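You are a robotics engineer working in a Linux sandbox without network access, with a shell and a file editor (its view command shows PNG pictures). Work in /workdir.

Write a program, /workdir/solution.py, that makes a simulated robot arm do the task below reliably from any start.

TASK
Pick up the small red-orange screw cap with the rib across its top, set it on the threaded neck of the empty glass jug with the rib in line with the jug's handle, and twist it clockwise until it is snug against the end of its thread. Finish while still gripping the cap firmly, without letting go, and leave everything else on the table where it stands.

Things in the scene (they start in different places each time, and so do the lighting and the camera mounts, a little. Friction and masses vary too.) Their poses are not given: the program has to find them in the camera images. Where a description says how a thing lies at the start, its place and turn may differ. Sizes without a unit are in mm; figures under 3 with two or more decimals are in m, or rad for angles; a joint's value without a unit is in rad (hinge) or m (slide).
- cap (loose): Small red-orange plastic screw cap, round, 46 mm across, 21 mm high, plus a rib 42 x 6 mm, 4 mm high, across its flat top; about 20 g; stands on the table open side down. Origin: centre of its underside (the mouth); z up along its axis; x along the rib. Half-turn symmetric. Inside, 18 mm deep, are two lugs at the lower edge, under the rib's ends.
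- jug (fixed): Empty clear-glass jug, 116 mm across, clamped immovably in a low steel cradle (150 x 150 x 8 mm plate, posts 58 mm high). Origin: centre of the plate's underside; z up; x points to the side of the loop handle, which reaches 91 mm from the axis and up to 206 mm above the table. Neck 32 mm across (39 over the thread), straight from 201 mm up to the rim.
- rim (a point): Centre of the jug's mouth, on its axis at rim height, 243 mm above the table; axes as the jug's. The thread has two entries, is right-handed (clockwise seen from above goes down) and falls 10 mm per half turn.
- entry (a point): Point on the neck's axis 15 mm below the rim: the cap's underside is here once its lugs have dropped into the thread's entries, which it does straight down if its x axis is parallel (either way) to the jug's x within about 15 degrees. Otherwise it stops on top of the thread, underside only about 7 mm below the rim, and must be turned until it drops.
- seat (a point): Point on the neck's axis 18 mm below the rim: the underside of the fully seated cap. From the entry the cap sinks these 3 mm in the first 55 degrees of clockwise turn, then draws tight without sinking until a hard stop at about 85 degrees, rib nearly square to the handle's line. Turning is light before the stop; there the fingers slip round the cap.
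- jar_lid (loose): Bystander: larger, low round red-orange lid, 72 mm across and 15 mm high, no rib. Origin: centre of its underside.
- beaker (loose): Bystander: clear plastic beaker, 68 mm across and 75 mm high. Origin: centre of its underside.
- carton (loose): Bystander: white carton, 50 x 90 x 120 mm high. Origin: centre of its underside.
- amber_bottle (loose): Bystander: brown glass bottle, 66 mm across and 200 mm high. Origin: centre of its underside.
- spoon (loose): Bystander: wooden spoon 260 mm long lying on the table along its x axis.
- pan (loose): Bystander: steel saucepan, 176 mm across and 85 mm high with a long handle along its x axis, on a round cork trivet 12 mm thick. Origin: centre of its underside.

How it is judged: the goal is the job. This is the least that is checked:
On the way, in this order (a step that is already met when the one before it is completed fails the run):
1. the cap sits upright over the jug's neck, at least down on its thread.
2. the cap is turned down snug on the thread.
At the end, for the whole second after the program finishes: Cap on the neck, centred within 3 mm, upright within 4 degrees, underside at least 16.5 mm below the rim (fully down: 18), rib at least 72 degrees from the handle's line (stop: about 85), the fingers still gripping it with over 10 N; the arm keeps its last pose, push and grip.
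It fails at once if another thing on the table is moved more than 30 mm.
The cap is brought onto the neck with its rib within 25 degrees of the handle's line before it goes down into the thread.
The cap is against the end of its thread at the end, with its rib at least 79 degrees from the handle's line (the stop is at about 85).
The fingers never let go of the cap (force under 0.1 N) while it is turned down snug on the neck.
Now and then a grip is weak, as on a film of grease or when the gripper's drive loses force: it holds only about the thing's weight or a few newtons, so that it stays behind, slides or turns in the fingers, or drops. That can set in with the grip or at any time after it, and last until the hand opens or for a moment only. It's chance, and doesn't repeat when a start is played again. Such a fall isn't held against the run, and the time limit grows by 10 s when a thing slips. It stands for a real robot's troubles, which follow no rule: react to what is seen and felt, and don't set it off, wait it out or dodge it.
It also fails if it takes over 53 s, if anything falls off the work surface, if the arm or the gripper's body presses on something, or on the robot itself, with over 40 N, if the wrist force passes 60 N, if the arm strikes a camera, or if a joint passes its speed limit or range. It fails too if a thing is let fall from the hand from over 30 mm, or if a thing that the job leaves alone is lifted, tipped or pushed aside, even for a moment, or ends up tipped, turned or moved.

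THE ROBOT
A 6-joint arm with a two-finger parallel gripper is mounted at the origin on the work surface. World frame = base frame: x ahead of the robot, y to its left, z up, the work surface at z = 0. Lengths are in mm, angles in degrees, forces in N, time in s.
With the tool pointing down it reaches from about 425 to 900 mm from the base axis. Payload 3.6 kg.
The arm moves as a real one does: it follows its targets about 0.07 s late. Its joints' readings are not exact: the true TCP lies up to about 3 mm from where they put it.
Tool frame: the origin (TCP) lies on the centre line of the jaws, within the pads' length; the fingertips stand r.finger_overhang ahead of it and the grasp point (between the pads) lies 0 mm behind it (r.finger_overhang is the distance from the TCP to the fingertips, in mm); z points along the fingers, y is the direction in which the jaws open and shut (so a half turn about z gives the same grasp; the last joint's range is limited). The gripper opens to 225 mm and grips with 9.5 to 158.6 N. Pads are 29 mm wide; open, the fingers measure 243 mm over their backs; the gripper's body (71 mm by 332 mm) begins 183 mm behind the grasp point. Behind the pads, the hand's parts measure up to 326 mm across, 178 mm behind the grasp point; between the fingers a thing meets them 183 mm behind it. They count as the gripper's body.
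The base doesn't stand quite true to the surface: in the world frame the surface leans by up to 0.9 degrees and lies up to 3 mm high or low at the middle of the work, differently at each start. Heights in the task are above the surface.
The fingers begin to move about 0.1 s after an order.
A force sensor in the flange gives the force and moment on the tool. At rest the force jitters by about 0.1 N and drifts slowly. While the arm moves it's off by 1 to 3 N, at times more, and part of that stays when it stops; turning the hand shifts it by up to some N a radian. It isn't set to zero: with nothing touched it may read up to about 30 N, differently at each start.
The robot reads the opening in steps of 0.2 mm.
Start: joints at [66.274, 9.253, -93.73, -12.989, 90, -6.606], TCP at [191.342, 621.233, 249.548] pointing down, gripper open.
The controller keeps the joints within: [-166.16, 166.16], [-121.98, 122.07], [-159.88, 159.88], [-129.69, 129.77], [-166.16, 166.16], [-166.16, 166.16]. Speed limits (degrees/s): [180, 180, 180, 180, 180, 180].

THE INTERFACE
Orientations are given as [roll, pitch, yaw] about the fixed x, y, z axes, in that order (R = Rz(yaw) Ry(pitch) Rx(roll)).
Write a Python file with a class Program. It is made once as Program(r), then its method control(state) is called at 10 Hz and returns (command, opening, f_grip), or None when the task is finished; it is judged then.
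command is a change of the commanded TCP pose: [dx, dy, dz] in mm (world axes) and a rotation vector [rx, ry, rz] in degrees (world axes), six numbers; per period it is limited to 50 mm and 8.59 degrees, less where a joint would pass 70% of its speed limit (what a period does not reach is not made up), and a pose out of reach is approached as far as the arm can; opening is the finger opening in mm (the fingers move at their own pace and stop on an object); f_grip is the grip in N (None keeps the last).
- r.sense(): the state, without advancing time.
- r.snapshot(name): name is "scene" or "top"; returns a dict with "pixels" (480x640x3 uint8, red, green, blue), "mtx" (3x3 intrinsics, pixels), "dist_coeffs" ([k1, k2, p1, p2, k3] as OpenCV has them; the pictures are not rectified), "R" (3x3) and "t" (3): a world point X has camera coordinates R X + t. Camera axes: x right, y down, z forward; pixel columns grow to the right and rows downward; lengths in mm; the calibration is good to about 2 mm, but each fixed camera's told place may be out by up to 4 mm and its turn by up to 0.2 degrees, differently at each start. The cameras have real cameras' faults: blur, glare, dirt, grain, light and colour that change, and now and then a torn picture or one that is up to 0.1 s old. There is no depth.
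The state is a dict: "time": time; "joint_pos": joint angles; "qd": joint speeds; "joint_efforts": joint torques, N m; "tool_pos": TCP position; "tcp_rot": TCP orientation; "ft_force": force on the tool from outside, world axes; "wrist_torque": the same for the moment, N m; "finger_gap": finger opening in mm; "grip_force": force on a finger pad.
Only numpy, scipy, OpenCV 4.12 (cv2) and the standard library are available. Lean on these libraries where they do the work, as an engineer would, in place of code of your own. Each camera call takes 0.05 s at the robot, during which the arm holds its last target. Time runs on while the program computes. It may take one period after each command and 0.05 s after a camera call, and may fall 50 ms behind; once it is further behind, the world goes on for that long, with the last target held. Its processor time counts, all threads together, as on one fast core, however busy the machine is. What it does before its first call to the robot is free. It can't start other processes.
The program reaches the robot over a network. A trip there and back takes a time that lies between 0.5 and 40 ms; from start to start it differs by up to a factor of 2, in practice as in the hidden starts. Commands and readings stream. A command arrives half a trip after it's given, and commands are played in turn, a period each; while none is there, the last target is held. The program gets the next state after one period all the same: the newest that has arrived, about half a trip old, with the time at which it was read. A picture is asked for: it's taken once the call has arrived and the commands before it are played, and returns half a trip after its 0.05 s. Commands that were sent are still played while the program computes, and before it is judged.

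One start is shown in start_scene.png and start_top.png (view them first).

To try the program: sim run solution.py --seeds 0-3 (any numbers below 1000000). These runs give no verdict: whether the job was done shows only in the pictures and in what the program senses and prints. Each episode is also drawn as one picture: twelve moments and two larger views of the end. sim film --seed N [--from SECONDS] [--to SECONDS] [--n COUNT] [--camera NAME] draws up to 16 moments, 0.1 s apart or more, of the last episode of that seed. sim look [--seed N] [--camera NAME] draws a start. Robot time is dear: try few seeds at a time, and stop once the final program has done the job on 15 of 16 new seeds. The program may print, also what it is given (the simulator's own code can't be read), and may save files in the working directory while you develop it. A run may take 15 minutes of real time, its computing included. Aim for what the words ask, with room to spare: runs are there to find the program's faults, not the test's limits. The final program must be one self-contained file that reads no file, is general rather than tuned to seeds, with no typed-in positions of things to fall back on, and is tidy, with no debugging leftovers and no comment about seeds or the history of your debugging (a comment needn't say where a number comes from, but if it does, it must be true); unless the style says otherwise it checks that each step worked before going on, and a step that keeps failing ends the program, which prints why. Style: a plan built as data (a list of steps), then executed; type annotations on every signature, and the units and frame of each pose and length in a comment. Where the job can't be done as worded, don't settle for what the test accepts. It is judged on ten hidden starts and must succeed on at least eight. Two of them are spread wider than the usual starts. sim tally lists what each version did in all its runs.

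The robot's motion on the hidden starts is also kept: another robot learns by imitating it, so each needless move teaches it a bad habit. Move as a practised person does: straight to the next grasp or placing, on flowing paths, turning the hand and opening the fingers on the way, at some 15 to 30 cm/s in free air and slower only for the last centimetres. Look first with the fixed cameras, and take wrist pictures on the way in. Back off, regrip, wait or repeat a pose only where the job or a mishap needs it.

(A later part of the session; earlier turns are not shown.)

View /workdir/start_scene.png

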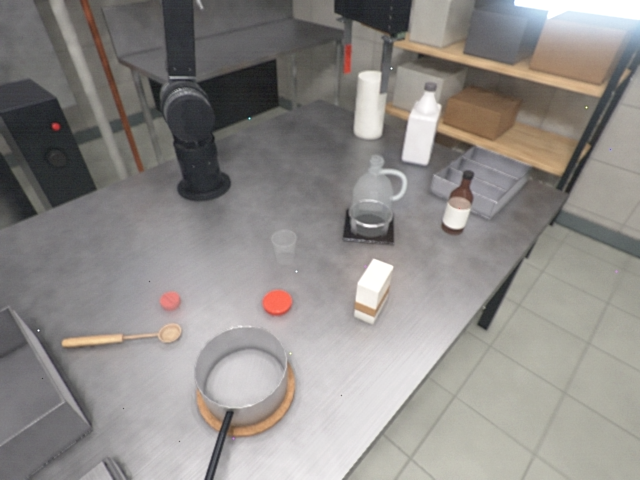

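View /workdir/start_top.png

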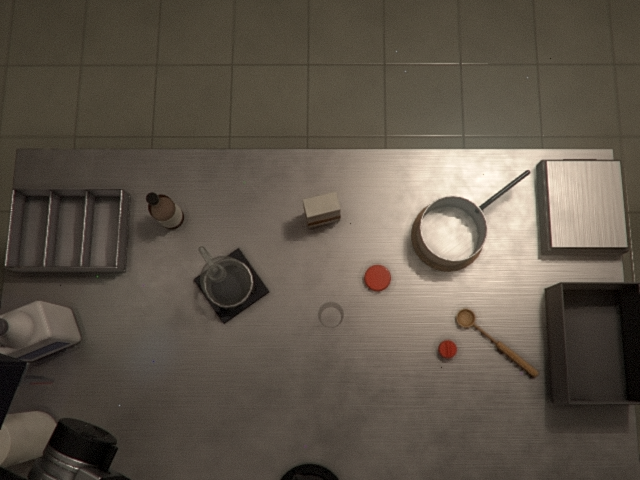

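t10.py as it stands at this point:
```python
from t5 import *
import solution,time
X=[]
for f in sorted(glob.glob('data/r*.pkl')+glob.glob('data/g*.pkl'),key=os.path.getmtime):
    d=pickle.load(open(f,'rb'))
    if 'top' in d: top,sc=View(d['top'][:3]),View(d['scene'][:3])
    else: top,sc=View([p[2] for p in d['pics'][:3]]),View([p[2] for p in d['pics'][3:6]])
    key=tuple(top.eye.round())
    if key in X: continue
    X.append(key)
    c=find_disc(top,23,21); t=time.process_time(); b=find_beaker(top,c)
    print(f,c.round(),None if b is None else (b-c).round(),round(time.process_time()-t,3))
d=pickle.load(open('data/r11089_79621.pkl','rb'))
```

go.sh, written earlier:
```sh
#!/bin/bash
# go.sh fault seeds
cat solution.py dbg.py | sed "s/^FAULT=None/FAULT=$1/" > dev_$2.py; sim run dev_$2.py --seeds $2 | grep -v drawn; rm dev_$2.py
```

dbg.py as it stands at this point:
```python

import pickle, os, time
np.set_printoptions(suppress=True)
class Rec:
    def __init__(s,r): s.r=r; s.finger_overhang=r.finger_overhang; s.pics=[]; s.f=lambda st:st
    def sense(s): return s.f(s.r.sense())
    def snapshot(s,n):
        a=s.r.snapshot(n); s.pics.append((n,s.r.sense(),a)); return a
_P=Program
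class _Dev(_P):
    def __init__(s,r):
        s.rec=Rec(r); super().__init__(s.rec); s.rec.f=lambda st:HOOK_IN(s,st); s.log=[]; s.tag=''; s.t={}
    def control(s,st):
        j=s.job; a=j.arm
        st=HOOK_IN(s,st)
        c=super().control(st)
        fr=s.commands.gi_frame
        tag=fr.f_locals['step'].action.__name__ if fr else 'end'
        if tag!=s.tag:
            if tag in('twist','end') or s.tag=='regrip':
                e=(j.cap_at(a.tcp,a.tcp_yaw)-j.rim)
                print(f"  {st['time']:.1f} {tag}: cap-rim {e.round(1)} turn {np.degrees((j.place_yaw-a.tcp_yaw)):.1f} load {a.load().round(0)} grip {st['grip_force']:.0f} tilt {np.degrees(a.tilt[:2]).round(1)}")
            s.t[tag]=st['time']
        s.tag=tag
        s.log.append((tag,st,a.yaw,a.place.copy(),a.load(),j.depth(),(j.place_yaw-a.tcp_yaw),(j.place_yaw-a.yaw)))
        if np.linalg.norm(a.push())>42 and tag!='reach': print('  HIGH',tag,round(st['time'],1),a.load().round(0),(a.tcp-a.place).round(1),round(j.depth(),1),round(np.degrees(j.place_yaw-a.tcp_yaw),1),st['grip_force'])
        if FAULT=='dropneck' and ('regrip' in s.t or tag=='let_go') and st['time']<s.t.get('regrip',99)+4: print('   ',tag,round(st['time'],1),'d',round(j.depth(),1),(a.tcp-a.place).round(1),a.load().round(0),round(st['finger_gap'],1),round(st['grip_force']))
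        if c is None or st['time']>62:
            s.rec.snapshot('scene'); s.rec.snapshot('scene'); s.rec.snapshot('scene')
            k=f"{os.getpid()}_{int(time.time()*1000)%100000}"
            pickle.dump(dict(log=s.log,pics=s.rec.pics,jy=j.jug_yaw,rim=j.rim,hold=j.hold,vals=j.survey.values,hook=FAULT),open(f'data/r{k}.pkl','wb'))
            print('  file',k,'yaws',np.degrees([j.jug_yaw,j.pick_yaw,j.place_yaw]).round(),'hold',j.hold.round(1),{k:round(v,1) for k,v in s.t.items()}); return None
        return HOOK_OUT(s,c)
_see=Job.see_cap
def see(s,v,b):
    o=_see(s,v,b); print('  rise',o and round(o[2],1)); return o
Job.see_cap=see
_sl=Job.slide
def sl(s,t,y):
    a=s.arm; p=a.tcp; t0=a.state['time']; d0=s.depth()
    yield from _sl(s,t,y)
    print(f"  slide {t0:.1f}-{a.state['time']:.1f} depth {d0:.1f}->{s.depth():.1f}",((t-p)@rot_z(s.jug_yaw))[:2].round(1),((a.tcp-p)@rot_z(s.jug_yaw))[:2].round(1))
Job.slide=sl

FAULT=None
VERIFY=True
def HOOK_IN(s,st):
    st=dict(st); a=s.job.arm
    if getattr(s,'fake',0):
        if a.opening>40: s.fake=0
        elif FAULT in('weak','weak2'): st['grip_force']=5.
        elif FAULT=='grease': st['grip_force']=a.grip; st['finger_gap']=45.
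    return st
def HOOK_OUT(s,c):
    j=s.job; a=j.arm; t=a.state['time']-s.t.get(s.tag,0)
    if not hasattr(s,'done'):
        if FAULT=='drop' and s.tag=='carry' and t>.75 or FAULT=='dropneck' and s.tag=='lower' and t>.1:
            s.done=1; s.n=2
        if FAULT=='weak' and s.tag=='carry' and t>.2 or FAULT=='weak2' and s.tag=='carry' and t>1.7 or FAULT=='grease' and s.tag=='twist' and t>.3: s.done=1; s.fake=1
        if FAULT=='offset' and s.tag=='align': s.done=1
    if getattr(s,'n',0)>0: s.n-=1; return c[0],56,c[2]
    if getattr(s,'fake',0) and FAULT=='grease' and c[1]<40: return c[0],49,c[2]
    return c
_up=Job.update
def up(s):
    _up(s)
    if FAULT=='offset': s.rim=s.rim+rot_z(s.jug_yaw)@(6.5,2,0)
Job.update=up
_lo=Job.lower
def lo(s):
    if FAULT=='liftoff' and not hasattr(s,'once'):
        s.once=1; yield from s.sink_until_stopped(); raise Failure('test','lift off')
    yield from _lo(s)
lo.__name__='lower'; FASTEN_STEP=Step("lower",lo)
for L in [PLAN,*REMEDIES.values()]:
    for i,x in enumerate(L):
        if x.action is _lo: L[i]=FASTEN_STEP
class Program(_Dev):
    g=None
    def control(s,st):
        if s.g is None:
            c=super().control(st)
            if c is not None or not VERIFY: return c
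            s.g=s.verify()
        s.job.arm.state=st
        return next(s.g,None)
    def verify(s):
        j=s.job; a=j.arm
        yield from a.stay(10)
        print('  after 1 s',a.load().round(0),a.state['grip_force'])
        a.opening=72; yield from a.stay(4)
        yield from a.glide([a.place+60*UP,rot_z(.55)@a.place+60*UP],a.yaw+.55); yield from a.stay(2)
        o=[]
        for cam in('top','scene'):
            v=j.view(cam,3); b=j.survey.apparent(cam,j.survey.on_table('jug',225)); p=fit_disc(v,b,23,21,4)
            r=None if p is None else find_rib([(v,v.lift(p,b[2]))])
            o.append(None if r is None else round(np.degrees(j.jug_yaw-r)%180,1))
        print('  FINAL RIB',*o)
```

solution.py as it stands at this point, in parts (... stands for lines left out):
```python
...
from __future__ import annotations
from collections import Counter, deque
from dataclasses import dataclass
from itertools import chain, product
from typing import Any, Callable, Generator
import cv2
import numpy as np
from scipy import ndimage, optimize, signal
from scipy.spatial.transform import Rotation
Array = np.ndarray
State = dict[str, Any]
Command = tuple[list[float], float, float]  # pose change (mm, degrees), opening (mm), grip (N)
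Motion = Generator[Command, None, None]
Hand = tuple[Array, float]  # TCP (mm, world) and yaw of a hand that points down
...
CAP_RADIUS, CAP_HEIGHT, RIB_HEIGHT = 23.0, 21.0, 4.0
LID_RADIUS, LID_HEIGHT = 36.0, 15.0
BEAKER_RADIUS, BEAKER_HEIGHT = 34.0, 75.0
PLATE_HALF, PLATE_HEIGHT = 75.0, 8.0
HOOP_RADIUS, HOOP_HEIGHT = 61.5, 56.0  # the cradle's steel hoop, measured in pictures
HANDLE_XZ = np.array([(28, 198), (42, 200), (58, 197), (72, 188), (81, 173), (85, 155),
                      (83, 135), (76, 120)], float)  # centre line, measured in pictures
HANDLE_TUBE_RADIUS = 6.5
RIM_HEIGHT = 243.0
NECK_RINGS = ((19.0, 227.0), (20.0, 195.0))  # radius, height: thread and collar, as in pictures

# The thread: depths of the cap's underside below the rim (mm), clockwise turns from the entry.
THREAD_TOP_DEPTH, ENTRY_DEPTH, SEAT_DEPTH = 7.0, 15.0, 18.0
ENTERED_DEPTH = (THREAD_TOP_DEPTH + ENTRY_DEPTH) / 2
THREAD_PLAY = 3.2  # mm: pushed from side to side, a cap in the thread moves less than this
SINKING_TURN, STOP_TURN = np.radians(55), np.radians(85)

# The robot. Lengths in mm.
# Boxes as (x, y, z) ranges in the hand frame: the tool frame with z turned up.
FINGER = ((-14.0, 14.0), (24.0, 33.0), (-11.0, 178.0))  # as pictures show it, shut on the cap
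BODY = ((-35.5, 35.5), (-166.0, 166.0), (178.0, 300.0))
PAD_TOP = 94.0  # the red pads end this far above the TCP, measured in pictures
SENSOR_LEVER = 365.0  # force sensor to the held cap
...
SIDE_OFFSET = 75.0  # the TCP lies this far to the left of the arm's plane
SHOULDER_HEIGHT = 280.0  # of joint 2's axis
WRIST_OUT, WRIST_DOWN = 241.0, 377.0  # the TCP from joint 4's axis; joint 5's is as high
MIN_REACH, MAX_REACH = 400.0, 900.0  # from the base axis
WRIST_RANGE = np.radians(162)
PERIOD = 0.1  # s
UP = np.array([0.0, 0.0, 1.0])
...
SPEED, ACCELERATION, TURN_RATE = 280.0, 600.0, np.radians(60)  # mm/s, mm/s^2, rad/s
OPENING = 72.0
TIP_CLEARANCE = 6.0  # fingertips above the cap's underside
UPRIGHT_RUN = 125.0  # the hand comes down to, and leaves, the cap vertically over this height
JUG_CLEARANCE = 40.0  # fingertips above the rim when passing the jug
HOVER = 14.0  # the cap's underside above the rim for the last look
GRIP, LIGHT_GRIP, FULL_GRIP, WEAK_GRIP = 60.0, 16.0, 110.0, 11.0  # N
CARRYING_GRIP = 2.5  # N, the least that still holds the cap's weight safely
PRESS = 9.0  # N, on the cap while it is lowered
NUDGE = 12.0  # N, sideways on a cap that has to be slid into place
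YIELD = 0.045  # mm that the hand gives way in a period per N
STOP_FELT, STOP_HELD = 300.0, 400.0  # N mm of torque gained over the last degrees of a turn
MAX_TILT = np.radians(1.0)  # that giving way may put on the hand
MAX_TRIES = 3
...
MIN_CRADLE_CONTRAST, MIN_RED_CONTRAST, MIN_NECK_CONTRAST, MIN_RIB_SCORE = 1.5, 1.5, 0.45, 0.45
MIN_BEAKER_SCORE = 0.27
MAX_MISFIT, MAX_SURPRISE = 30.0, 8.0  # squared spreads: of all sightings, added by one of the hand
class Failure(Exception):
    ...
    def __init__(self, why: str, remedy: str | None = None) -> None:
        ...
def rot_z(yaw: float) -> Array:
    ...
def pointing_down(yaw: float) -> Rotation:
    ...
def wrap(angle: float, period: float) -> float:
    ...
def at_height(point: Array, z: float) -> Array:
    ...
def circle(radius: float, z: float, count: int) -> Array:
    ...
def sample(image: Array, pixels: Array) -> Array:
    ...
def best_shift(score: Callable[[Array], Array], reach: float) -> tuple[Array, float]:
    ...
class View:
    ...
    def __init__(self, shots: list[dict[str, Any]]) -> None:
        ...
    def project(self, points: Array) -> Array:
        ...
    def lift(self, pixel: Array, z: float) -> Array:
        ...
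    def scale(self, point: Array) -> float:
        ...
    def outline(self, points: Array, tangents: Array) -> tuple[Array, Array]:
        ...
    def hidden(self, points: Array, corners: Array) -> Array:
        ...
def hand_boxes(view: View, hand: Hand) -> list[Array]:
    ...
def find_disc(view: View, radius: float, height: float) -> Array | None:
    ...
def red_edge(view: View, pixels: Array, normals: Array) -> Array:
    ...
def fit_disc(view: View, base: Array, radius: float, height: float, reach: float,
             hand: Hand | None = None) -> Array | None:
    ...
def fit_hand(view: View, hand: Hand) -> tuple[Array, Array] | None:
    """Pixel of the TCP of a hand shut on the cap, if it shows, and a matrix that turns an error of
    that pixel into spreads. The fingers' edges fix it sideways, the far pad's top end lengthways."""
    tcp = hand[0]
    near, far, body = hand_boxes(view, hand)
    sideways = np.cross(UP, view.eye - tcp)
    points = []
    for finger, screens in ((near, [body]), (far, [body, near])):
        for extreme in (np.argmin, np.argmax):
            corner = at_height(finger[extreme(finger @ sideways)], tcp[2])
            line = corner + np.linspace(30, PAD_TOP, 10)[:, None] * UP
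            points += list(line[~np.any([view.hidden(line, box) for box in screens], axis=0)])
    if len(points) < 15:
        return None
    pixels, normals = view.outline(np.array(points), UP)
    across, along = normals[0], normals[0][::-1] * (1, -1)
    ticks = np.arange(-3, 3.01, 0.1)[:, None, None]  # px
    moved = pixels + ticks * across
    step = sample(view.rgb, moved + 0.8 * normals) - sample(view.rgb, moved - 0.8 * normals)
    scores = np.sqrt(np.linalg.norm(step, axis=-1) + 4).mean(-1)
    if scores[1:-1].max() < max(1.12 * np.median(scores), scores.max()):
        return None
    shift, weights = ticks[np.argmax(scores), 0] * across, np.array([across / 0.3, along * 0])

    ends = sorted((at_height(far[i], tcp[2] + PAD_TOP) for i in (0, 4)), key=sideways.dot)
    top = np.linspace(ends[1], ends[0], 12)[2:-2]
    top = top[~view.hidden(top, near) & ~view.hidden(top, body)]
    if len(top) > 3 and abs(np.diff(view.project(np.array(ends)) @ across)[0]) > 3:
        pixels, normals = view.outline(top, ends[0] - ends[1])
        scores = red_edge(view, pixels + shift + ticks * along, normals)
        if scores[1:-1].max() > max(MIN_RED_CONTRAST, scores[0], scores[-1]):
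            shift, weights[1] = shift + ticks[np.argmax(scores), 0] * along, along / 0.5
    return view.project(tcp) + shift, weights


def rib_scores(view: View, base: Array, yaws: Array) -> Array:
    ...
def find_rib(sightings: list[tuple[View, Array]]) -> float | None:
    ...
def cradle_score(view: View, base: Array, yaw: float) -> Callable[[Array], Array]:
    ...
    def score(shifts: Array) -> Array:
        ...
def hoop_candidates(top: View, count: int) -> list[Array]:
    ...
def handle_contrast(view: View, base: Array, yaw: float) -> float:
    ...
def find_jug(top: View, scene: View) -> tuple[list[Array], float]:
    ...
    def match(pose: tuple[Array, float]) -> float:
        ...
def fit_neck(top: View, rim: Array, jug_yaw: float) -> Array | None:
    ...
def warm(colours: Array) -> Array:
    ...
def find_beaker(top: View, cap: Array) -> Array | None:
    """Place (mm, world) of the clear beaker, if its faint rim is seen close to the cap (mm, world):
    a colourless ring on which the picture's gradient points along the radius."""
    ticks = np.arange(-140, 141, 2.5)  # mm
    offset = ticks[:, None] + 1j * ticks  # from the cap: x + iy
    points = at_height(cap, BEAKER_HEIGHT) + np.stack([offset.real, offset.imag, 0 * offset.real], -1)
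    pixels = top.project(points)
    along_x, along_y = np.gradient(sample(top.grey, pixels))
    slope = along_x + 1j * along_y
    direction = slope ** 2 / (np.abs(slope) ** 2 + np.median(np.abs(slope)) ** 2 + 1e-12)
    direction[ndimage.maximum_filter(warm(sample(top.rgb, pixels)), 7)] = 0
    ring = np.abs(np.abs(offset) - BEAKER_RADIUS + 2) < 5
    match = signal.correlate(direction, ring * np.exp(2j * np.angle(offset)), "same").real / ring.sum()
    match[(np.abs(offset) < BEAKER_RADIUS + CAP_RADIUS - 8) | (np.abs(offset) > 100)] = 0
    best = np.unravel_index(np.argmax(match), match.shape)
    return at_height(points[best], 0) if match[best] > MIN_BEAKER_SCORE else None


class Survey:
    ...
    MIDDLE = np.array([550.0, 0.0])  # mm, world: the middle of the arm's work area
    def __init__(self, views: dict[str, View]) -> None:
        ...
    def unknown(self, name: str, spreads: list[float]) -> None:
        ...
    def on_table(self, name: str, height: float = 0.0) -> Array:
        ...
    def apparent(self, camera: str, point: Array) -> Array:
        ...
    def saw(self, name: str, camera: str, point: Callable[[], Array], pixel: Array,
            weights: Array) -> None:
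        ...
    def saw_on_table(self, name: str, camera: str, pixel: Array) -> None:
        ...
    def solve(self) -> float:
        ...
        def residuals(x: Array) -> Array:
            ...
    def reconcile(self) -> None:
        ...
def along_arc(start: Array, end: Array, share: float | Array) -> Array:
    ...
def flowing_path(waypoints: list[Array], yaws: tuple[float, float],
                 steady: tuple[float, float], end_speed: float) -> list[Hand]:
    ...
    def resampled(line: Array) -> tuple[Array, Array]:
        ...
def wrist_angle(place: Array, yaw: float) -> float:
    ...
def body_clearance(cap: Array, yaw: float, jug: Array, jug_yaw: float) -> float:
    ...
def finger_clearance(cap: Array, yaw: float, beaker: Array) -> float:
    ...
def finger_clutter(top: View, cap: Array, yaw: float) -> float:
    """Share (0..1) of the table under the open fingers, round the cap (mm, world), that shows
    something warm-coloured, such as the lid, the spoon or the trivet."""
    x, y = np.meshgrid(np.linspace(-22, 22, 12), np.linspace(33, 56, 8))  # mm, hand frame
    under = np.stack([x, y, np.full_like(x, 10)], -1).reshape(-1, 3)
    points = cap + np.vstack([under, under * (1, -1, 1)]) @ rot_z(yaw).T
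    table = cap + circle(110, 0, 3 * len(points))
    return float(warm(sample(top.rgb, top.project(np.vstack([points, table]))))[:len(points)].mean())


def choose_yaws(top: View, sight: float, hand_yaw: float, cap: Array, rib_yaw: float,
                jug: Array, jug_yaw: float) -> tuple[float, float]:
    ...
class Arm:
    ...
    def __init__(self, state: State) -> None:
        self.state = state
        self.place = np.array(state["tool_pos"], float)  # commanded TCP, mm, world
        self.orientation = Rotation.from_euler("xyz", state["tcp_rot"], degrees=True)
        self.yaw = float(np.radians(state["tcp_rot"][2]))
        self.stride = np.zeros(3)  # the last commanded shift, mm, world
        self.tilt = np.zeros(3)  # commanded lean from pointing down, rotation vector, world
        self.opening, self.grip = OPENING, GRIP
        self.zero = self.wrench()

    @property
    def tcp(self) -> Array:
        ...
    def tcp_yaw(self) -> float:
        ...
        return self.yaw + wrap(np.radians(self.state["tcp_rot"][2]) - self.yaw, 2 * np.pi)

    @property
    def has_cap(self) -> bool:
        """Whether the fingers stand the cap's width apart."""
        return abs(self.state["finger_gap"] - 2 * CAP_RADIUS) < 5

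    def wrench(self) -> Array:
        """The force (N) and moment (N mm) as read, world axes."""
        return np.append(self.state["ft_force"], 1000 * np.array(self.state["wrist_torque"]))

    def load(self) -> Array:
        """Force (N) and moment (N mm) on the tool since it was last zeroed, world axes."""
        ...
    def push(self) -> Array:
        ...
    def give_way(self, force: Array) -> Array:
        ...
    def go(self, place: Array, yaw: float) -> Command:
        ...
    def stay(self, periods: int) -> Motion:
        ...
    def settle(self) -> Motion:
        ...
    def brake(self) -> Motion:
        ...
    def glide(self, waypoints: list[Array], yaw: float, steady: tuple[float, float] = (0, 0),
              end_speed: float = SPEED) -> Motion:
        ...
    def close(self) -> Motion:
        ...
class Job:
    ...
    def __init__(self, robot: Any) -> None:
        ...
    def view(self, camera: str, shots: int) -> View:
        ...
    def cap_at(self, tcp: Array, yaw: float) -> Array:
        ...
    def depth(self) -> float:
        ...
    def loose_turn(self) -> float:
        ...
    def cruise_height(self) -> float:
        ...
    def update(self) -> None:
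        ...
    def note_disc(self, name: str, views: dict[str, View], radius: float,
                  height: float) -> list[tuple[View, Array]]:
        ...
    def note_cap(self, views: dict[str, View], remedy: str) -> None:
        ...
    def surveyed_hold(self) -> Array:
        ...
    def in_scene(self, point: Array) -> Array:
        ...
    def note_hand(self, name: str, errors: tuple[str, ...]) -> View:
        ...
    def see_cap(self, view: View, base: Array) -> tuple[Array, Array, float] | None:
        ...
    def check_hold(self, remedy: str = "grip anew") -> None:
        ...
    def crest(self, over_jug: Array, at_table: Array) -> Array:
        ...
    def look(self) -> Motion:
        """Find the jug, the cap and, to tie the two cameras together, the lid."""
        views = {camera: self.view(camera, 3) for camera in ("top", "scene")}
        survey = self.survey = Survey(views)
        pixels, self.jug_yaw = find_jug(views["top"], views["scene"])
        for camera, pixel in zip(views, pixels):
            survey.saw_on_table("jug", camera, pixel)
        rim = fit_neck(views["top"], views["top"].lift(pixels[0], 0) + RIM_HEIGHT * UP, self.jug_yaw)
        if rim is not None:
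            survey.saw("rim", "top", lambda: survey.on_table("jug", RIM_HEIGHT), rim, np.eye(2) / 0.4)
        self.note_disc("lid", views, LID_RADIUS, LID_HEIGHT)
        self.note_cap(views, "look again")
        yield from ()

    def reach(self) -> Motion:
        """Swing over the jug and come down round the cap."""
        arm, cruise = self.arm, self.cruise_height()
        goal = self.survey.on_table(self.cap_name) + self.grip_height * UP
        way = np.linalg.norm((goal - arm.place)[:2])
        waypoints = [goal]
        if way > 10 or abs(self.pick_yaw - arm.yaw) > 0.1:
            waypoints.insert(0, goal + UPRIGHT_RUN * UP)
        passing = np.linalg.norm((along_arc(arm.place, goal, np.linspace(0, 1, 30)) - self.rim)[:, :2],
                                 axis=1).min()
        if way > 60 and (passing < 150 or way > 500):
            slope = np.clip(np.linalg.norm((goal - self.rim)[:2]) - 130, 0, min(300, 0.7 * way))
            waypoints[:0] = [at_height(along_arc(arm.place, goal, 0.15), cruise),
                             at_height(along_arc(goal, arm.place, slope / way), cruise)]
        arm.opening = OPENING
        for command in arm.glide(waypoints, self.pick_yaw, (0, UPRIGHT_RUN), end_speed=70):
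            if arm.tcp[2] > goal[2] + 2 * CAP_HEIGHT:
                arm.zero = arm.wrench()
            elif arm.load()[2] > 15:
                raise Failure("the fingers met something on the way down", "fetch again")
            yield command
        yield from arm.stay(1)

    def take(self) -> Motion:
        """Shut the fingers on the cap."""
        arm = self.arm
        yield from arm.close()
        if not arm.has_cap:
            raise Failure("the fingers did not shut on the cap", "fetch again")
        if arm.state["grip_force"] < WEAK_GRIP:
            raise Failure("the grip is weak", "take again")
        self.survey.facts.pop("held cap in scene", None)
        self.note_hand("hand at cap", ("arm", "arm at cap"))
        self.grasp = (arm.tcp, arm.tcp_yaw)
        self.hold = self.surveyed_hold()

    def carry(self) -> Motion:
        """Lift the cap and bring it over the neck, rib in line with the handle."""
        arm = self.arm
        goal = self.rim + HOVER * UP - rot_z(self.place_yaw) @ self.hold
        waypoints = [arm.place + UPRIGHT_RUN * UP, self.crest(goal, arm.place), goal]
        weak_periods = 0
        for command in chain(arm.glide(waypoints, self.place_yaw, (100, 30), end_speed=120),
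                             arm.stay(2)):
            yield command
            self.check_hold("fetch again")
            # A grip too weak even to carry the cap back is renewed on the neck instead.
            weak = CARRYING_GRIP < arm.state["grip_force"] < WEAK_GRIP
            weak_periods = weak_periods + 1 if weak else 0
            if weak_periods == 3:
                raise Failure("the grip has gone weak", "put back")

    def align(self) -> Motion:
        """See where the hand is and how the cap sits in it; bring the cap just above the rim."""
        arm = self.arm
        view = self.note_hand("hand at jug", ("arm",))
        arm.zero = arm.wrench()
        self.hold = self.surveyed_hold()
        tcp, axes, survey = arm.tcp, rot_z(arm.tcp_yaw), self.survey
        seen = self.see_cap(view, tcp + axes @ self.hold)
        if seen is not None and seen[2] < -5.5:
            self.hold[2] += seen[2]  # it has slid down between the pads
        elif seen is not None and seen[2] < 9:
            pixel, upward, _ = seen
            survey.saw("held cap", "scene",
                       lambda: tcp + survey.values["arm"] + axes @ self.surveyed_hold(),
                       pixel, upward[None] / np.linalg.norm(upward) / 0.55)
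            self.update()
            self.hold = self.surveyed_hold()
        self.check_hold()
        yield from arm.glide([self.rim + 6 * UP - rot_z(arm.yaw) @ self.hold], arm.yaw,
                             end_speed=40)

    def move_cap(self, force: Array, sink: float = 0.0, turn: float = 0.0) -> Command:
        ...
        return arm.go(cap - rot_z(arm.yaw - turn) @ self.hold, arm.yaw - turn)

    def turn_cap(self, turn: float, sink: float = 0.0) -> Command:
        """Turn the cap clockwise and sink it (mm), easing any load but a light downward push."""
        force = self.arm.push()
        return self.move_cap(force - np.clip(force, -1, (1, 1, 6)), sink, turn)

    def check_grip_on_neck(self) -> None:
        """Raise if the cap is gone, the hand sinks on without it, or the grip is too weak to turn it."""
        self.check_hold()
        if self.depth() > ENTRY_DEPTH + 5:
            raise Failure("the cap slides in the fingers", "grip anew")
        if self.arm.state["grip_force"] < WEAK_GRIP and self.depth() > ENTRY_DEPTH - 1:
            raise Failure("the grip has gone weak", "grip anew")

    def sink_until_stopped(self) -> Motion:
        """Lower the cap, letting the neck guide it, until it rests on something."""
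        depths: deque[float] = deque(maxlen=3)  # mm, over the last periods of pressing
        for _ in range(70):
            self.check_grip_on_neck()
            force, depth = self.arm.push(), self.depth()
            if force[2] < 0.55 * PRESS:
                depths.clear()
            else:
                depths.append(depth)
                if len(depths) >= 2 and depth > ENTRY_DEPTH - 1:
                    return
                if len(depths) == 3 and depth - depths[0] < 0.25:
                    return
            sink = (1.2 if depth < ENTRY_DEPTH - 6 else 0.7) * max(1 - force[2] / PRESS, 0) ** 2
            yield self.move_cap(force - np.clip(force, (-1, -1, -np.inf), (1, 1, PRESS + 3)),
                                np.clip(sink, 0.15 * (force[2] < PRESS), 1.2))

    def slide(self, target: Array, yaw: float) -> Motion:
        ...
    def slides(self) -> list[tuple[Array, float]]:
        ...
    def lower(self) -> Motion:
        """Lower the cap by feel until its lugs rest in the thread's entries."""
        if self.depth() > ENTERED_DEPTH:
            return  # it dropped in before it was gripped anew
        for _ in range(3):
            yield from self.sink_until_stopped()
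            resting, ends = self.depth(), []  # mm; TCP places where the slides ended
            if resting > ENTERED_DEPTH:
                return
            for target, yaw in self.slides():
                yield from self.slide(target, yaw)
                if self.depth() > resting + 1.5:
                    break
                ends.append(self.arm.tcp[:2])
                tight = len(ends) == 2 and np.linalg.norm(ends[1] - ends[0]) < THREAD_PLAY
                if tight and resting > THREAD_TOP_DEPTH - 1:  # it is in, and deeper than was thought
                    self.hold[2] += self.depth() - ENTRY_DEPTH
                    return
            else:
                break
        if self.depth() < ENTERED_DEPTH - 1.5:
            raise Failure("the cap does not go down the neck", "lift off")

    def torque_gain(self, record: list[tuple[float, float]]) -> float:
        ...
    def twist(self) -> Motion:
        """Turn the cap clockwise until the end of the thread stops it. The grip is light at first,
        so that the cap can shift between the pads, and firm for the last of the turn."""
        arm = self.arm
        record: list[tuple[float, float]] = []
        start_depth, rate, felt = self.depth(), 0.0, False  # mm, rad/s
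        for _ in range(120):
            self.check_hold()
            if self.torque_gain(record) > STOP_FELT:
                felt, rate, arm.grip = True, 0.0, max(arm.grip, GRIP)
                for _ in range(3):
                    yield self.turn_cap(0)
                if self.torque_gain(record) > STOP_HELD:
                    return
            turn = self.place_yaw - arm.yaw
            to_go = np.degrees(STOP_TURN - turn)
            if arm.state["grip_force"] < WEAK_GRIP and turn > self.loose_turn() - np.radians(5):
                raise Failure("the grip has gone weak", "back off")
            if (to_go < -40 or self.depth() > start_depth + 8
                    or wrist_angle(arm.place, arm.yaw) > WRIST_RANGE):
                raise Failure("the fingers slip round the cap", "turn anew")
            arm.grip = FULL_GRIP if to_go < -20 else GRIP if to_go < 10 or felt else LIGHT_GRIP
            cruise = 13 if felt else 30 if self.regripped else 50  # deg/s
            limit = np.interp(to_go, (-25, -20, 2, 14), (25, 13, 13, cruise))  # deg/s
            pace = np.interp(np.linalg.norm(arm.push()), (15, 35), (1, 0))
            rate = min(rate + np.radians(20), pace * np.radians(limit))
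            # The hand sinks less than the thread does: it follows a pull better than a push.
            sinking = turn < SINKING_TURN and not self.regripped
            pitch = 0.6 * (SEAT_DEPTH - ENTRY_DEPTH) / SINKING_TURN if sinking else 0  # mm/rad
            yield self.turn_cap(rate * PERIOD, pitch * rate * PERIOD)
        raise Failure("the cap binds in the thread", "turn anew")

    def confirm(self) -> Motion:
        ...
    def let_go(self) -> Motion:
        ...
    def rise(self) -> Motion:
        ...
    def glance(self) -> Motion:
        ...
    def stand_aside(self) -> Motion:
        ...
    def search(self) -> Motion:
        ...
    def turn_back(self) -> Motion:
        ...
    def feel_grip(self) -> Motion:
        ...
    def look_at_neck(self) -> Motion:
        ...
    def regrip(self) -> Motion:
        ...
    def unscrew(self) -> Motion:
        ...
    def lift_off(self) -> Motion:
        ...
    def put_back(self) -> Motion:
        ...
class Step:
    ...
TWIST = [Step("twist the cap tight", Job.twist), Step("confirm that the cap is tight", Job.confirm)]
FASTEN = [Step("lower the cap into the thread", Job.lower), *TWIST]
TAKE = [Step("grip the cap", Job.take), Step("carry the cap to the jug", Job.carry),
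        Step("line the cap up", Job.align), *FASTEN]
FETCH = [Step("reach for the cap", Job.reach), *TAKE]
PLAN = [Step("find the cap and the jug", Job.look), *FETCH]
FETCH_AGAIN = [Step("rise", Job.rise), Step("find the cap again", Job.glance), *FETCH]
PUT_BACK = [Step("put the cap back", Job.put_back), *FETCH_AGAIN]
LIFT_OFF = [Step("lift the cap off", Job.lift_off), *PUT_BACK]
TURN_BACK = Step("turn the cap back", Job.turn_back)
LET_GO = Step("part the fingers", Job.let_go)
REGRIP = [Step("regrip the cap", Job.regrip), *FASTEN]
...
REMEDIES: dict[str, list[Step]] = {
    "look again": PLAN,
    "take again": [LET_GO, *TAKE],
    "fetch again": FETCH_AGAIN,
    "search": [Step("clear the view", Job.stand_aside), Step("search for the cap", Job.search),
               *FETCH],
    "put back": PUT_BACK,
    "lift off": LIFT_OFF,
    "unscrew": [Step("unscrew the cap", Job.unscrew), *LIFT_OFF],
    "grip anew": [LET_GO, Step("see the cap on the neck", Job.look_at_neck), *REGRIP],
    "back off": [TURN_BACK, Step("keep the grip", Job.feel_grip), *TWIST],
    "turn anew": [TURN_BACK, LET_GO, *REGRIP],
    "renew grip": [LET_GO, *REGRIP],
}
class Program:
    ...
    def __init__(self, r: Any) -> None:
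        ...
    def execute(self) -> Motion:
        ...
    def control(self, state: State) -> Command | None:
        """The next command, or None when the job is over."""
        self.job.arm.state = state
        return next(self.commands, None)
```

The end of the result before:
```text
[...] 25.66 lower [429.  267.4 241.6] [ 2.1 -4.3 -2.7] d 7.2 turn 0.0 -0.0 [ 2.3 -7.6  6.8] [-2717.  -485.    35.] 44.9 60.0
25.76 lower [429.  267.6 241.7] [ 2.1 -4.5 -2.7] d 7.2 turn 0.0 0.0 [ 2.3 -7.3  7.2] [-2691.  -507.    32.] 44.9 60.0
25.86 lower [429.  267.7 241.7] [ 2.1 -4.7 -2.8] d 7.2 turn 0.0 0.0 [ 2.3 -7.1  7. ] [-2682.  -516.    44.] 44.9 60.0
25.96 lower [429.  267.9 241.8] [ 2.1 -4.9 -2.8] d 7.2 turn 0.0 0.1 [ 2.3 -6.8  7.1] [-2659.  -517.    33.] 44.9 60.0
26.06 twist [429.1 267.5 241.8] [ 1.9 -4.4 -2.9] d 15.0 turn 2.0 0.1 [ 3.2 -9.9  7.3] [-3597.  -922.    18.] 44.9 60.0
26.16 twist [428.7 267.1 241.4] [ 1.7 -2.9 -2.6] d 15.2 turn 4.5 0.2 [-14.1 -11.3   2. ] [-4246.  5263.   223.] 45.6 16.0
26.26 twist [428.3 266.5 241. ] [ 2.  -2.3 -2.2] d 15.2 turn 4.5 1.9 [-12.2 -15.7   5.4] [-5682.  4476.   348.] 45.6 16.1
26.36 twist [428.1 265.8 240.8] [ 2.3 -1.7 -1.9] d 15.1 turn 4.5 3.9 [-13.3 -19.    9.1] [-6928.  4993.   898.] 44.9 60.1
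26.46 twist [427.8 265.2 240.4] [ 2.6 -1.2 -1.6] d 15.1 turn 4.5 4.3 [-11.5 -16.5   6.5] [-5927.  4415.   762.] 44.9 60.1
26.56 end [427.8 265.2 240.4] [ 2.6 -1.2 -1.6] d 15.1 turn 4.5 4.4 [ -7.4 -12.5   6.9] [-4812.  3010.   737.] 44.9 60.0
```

```bash
cd /workdir && python3 - <<'EOF'
import pickle,glob,os,numpy as np
for f in sorted(glob.glob('data/r*.pkl'),key=os.path.getmtime)[10:]:
    d=pickle.load(open(f,'rb')); L=d['log']; tags=[l[0] for l in L]
    if 'twist' not in tags: continue
    i=tags.index('twist'); lo=[l for l in L[:i] if l[0]=='lower']
    c=[l for l in lo if l[4][2]>4]
    print(f[5:-4],d.get('hook'),'first contact',round(c[0][5],1) if c else None,'entry',round(L[i][5],1),'end',round(L[-1][5],1),'lower s',len(lo)/10)
EOF
```

```text
r27233_34493 None first contact 15.1 entry 15.2 end 18.8 lower s 2.7
r27451_46410 None first contact 14.5 entry 14.6 end 17.8 lower s 2.4
r27814_52486 None first contact 3.5 entry 14.0 end 17.1 lower s 5.1
r27076_87031 None first contact 2.8 entry 13.9 end 17.0 lower s 4.3
r1898_33409 None first contact 14.5 entry 14.6 end 18.3 lower s 2.4
r1900_37347 None first contact 3.3 entry 14.1 end 17.4 lower s 5.4
r1902_41537 None first contact 3.2 entry 14.8 end 17.6 lower s 5.2
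r1903_54863 None first contact 3.6 entry 11.4 end 15.0 lower s 5.3
r3276_72264 None first contact 14.7 entry 14.8 end 18.6 lower s 2.8
r3873_86904 None first contact 7.1 entry 14.5 end 18.0 lower s 4.2
r4843_97636 None first contact 6.7 entry 13.9 end 17.7 lower s 4.6
r3381_99977 None first contact 6.2 entry 14.5 end 17.1 lower s 6.8
r14799_26419 weak first contact None entry 17.0 end 17.0 lower s 1.8
r16442_66678 grease first contact 14.1 entry 14.1 end 18.7 lower s 2.8
r19584_80615 offset first contact 0.9 entry 10.5 end 14.8 lower s 12.7
r21178_48203 liftoff first contact 15.0 entry 14.3 end 18.1 lower s 4.9
r25185_88040 weak first contact -0.5 entry 14.8 end 17.9 lower s 11.0
r27027_49861 grease first contact 6.8 entry 15.1 end 17.1 lower s 6.2
r29641_2835 dropneck first contact 7.2 entry 15.0 end 17.1 lower s 4.7
r30941_55903 dropneck first contact 7.0 entry 15.0 end 15.6 lower s 5.3
r30939_82450 dropneck first contact 7.0 entry 15.0 end 15.2 lower s 5.1
r2125_74147 drop first contact 6.7 entry 13.0 end 16.4 lower s 3.1
r2124_88312 drop first contact 10.1 entry 14.9 end 15.7 lower s 3.7
r5003_42443 weak first contact 10.3 entry 15.0 end 15.1 lower s 6.8
r7136_6120 weak2 first contact 14.1 entry 14.2 end 17.8 lower s 2.3
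```

```bash
cd /workdir && cat > e1.py <<'EOF'
exec(open('ed.py').read())
rep('ENTERED_DEPTH = (THREAD_TOP_DEPTH + ENTRY_DEPTH) / 2','ENTERED_DEPTH = ENTRY_DEPTH - 2.5  # a cap that seems this deep is surely in the thread')
rep('ENTERED_DEPTH - 1.5','ENTERED_DEPTH - 3')
rep('''        self.zero = self.wrench()

''','''        self.zero = self.wrench()
        self.failing_periods = 0  # for which the grip has been weak, though able to carry the cap

''')
rep('''    def wrench(self)''','''    @property
    def weak(self) -> bool:
        """Whether the fingers press too lightly to work with."""
        return self.state["grip_force"] < WEAK_GRIP

    def read(self, state: State) -> None:
        """Take in a new period's readings."""
        self.state = state
        failing = self.weak and state["grip_force"] > CARRYING_GRIP
        self.failing_periods = self.failing_periods + 1 if failing else 0

    def wrench(self)''')
rep('self.job.arm.state = state','self.job.arm.read(state)')
rep('''        weak_periods = 0
''','')
rep('''            # A grip too weak even''','''    def align(''','''            if arm.failing_periods >= 3:  # a still weaker grip is renewed on the neck instead
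                raise Failure("the grip has gone weak", "put back")

''')
rep('''if arm.state["grip_force"] < WEAK_GRIP:
            raise Failure("the grip is weak"''','''if arm.weak:
            raise Failure("the grip is weak"''')
rep('if arm.state["grip_force"] < WEAK_GRIP and turn','if arm.weak and turn')
rep('    def check_grip_on_neck(','''            if force[2] < 0.55''','''    def check_grip_on_neck(self, entered: bool = False) -> None:
        """Raise if the cap is gone, if the hand sinks on without it, or if the grip fails before
        the cap has entered the thread."""
        self.check_hold()
        if self.depth() > ENTRY_DEPTH + 5:
            raise Failure("the cap slides in the fingers", "grip anew")
        if self.arm.failing_periods >= 3 and not entered:
            raise Failure("the grip has gone weak", "lift off")

    def sink_until_stopped(self) -> Motion:
        """Lower the cap, letting the neck guide it, until it rests on something."""
        depths: deque[float] = deque(maxlen=3)  # mm, over the last periods of pressing
        entered = False
        for _ in range(70):
            force, depth = self.arm.push(), self.depth()
            entered = entered or (depth > ENTERED_DEPTH and not self.arm.weak)
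            self.check_grip_on_neck(entered)
            if entered and self.arm.weak and depth > ENTRY_DEPTH:
                return  # such a grip can't press, but it can make the light part of the turn
''')
EOF
python3 e1.py; grep -n "def sink_until" -A28 solution.py; awk 'length>100{print FNR": "$0}' solution.py
```

```text
915:    def sink_until_stopped(self) -> Motion:
916-        """Lower the cap, letting the neck guide it, until it rests on something."""
917-        depths: deque[float] = deque(maxlen=3)  # mm, over the last periods of pressing
918-        entered = False
919-        for _ in range(70):
920-            force, depth = self.arm.push(), self.depth()
921-            entered = entered or (depth > ENTERED_DEPTH and not self.arm.weak)
922-            self.check_grip_on_neck(entered)
923-            if entered and self.arm.weak and depth > ENTRY_DEPTH:
924-                return  # such a grip can't press, but it can make the light part of the turn
925-            if force[2] < 0.55 * PRESS:
926-                depths.clear()
927-            else:
928-                depths.append(depth)
929-                if len(depths) >= 2 and depth > ENTRY_DEPTH - 1:
930-                    return
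931-                if len(depths) == 3 and depth - depths[0] < 0.25:
932-                    return
933-            sink = (1.2 if depth < ENTRY_DEPTH - 6 else 0.7) * max(1 - force[2] / PRESS, 0) ** 2
934-            yield self.move_cap(force - np.clip(force, (-1, -1, -np.inf), (1, 1, PRESS + 3)),
935-                                np.clip(sink, 0.15 * (force[2] < PRESS), 1.2))
936-
937-    def slide(self, target: Array, yaw: float) -> Motion:
938-        """Push the resting cap toward a TCP place (mm, world) and yaw, until it gets there, meets
939-        the neck's side or drops."""
940-        arm, start_depth = self.arm, self.depth()
941-        way = at_height(target - arm.tcp, 0)
942-        way /= np.linalg.norm(way) + 1e-9
943-        for period in range(25):
244:     that pixel into spreads. The fingers' edges fix it sideways, the far pad's top end lengthways."""
404:     points = at_height(cap, BEAKER_HEIGHT) + np.stack([offset.real, offset.imag, 0 * offset.real], -1)
411:     match = signal.correlate(direction, ring * np.exp(2j * np.angle(offset)), "same").real / ring.sum()
553:     return float(warm(sample(top.rgb, top.project(np.vstack([points, table]))))[:len(points)].mean())
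819:         rim = fit_neck(views["top"], views["top"].lift(pixels[0], 0) + RIM_HEIGHT * UP, self.jug_yaw)
821:             survey.saw("rim", "top", lambda: survey.on_table("jug", RIM_HEIGHT), rim, np.eye(2) / 0.4)
834:         passing = np.linalg.norm((along_arc(arm.place, goal, np.linspace(0, 1, 30)) - self.rim)[:, :2],
983:                 if tight and resting > THREAD_TOP_DEPTH - 1:  # it is in, and deeper than was thought
```

```bash
cd /workdir && cat > e1.py <<'EOF'
exec(open('ed.py').read())
rep('''    """Pixel of the TCP of a hand shut''','''    tcp = hand[0]''','''    """Pixel of the TCP of a hand shut on the cap, if it shows, and a matrix that turns an error of
    that pixel into spreads. The fingers' edges fix it sideways, the far pad's top lengthways."""
''')
rep('''    offset = ticks[:, None] + 1j * ticks  # from the cap: x + iy
    points = at_height(cap, BEAKER_HEIGHT) + np.stack([offset.real, offset.imag, 0 * offset.real], -1)
''','''    x, y = np.meshgrid(ticks, ticks, indexing="ij")  # from the cap
    points, distance = at_height(cap, BEAKER_HEIGHT) + np.stack([x, y, 0 * x], -1), np.hypot(x, y)
''')
rep('''    ring = np.abs(np.abs(offset)''','''    best = np.unravel''','''    ring = np.abs(distance - BEAKER_RADIUS + 2) < 5
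    kernel = ring * np.exp(2j * np.arctan2(y, x)) / ring.sum()
    match = signal.correlate(direction, kernel, "same").real
    match[(distance < BEAKER_RADIUS + CAP_RADIUS - 8) | (distance > 100)] = 0
''')
rep('''    table = cap + circle(110, 0, 3 * len(points))
    return float(warm(sample(top.rgb, top.project(np.vstack([points, table]))))[:len(points)].mean())
''','''    with_table = np.vstack([points, cap + circle(110, 0, 3 * len(points))])
    return float(warm(sample(top.rgb, top.project(with_table)))[:len(points)].mean())
''')
rep('''        rim = fit_neck(views''','''        self.note_disc("lid"''','''        top = views["top"]
        neck = fit_neck(top, top.lift(pixels[0], 0) + RIM_HEIGHT * UP, self.jug_yaw)
        if neck is not None:
            survey.saw("rim", "top", lambda: survey.on_table("jug", RIM_HEIGHT), neck,
                       np.eye(2) / 0.4)
''')
rep('''        passing = np.linalg.norm((along''','''        if way > 60''','''        direct = along_arc(arm.place, goal, np.linspace(0, 1, 30))
        passing = np.linalg.norm((direct - self.rim)[:, :2], axis=1).min()
''')
rep('# it is in, and deeper than was thought','# it is in, deeper than it seemed')
EOF
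python3 e1.py; python3 - <<'EOF'
s=open('/workdir/dbg.py').read()
s=s.replace("elif FAULT in('weak','weak2'): ","elif FAULT=='blip':\n            st['grip_force']=1.; s.fake=max(s.fake-.5,0)\n        elif FAULT in('weak','weak2','weak3','weak4'): ")
s=s.replace("        if FAULT=='offset' and s.tag","        if FAULT=='blip' and s.tag=='twist' and j.place_yaw-a.yaw>1.2 or s.tag=='lower' and (FAULT=='weak3' and j.depth()>13 or FAULT=='weak4' and j.depth()>3): s.done=1; s.fake=1\n        if FAULT=='offset' and s.tag")
open('/workdir/dbg.py','w').write(s)
EOF
python3 t10.py | grep -vc None; ./go.sh "'blip'" 32-32; ./go.sh "'weak3'" 33-33; ./go.sh "'weak4'" 34-34
```

```text
1
seed 32: ran (25.69 s, 0.33 s of it while the program computed)
  peaks (forces smoothed over 0.04 s; joint_speed as a share of its limit): {'wrist_N': 25.42, 'joint_speed': 0.41}
  printed:
      rise 1.3
      slide 12.4-13.6 depth 6.5->8.3 [ 0.  -4.5] [-0.1 -3.1]
      14.7 twist: cap-rim [ -1.1  -3.3 -13.3] turn -0.0 load [ -2.   0.  12. 112. 541. -47.] grip 60 tilt [-0.2  0.1]
    twist the cap tight: the grip has gone weak; next: back off.
    keep the grip: the grip is still weak; next: renew grip.
      18.6 twist: cap-rim [ -1.5  -2.1 -17. ] turn 0.1 load [   -4.    -3.     8. -1527.  1487.   -33.] grip 16 tilt [-0.6  0.2]
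    The cap is tight on the jug.
      20.1 end: cap-rim [ -1.9  -2.1 -16.8] turn 31.5 load [    6.     4.    -3.   716. -1606.  1090.] grip 60 tilt [-0.6  0.2]
      file 8916_83076 yaws [-16.  50. -26.] hold [ -2.    0.  -16.1] {'reach': 0.0, 'take': 6.2, 'carry': 6.6, 'align': 10.3, 'lower': 10.8, 'twist': 18.6, 'turn_back': 15.8, 'let_go': 15.9, 'regrip': 16.2, 'end': 20.1}
      after 1 s [    5.     6.    -0.  1376. -1725.  1077.] 60.00231687244877
      FINAL RIB 86.0 81.5
1 run
seed 33: ran (21.3 s, 0.34 s of it while the program computed)
  peaks (forces smoothed over 0.04 s; joint_speed as a share of its limit): {'wrist_N': 8.65, 'joint_speed': 0.45}
  printed:
      rise 2.3
      11.0 twist: cap-rim [  0.4   0.3 -15.3] turn 0.0 load [ -1.   1.   4. -56. 277.  -9.] grip 5 tilt [0. 0.]
    twist the cap tight: the grip has gone weak; next: back off.
    keep the grip: the grip is still weak; next: renew grip.
      14.2 twist: cap-rim [ -0.1  -0.2 -17. ] turn 0.1 load [   1.    4.   -0. 1635. -708.  -50.] grip 16 tilt [ 0.1 -0. ]
    The cap is tight on the jug.
      15.7 end: cap-rim [  0.3   0.1 -17. ] turn 34.8 load [   1.   -3.    2. -699. -609. 1129.] grip 60 tilt [0.1 0. ]
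      file 10415_34801 yaws [-23.  35. -28.] hold [ -1.   -0.  -15.6] {'reach': 0.0, 'take': 5.1, 'carry': 5.5, 'align': 8.3, 'lower': 8.8, 'twist': 14.2, 'turn_back': 12.1, 'let_go': 12.3, 'regrip': 12.6, 'end': 15.7}
      after 1 s [    2.    -5.     1. -1650.  -854.  1136.] 59.99700169624475
      FINAL RIB 85.0 83.5
1 run
seed 34: ran (36.97 s, 0.37 s of it while the program computed)
  peaks (forces smoothed over 0.04 s; joint_speed as a share of its limit): {'wrist_N': 34.94, 'joint_speed': 0.35}
  printed:
      rise -1.0
    lower: the grip has gone weak; next: lift off.
      rise -0.3
      26.9 twist: cap-rim [  0.8  -0.4 -13.7] turn 0.0 load [   -4.    -4.    11. -1659.  1154.   -19.] grip 60 tilt [-0.2 -0.1]
    twist the cap tight: the grip has gone weak; next: back off.
      30.7 twist: cap-rim [ -3.8  -4.4 -17.2] turn 58.4 load [   24.     6.     0.  1887. -8861.  -417.] grip 60 tilt [-0.4 -0. ]
    The cap is tight on the jug.
      31.7 end: cap-rim [ -4.8  -3.8 -17.5] turn 82.6 load [ -11.   -1.    7. -451. 4187.   52.] grip 60 tilt [-0.4  0.2]
      file 11909_19879 yaws [ 14. -15. -16.] hold [ -0.1   0.  -18.5] {'reach': 18.4, 'take': 19.9, 'carry': 20.3, 'align': 23.8, 'lower': 24.2, 'lift_off': 11.6, 'put_back': 12.9, 'rise': 17.0, 'twist': 30.7, 'turn_back': 29.9, 'end': 31.7}
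      after 1 s [  -8.   -1.    8. -458. 3310.   57.] 59.683931328481776
      FINAL RIB 83.0 152.0
1 run
```

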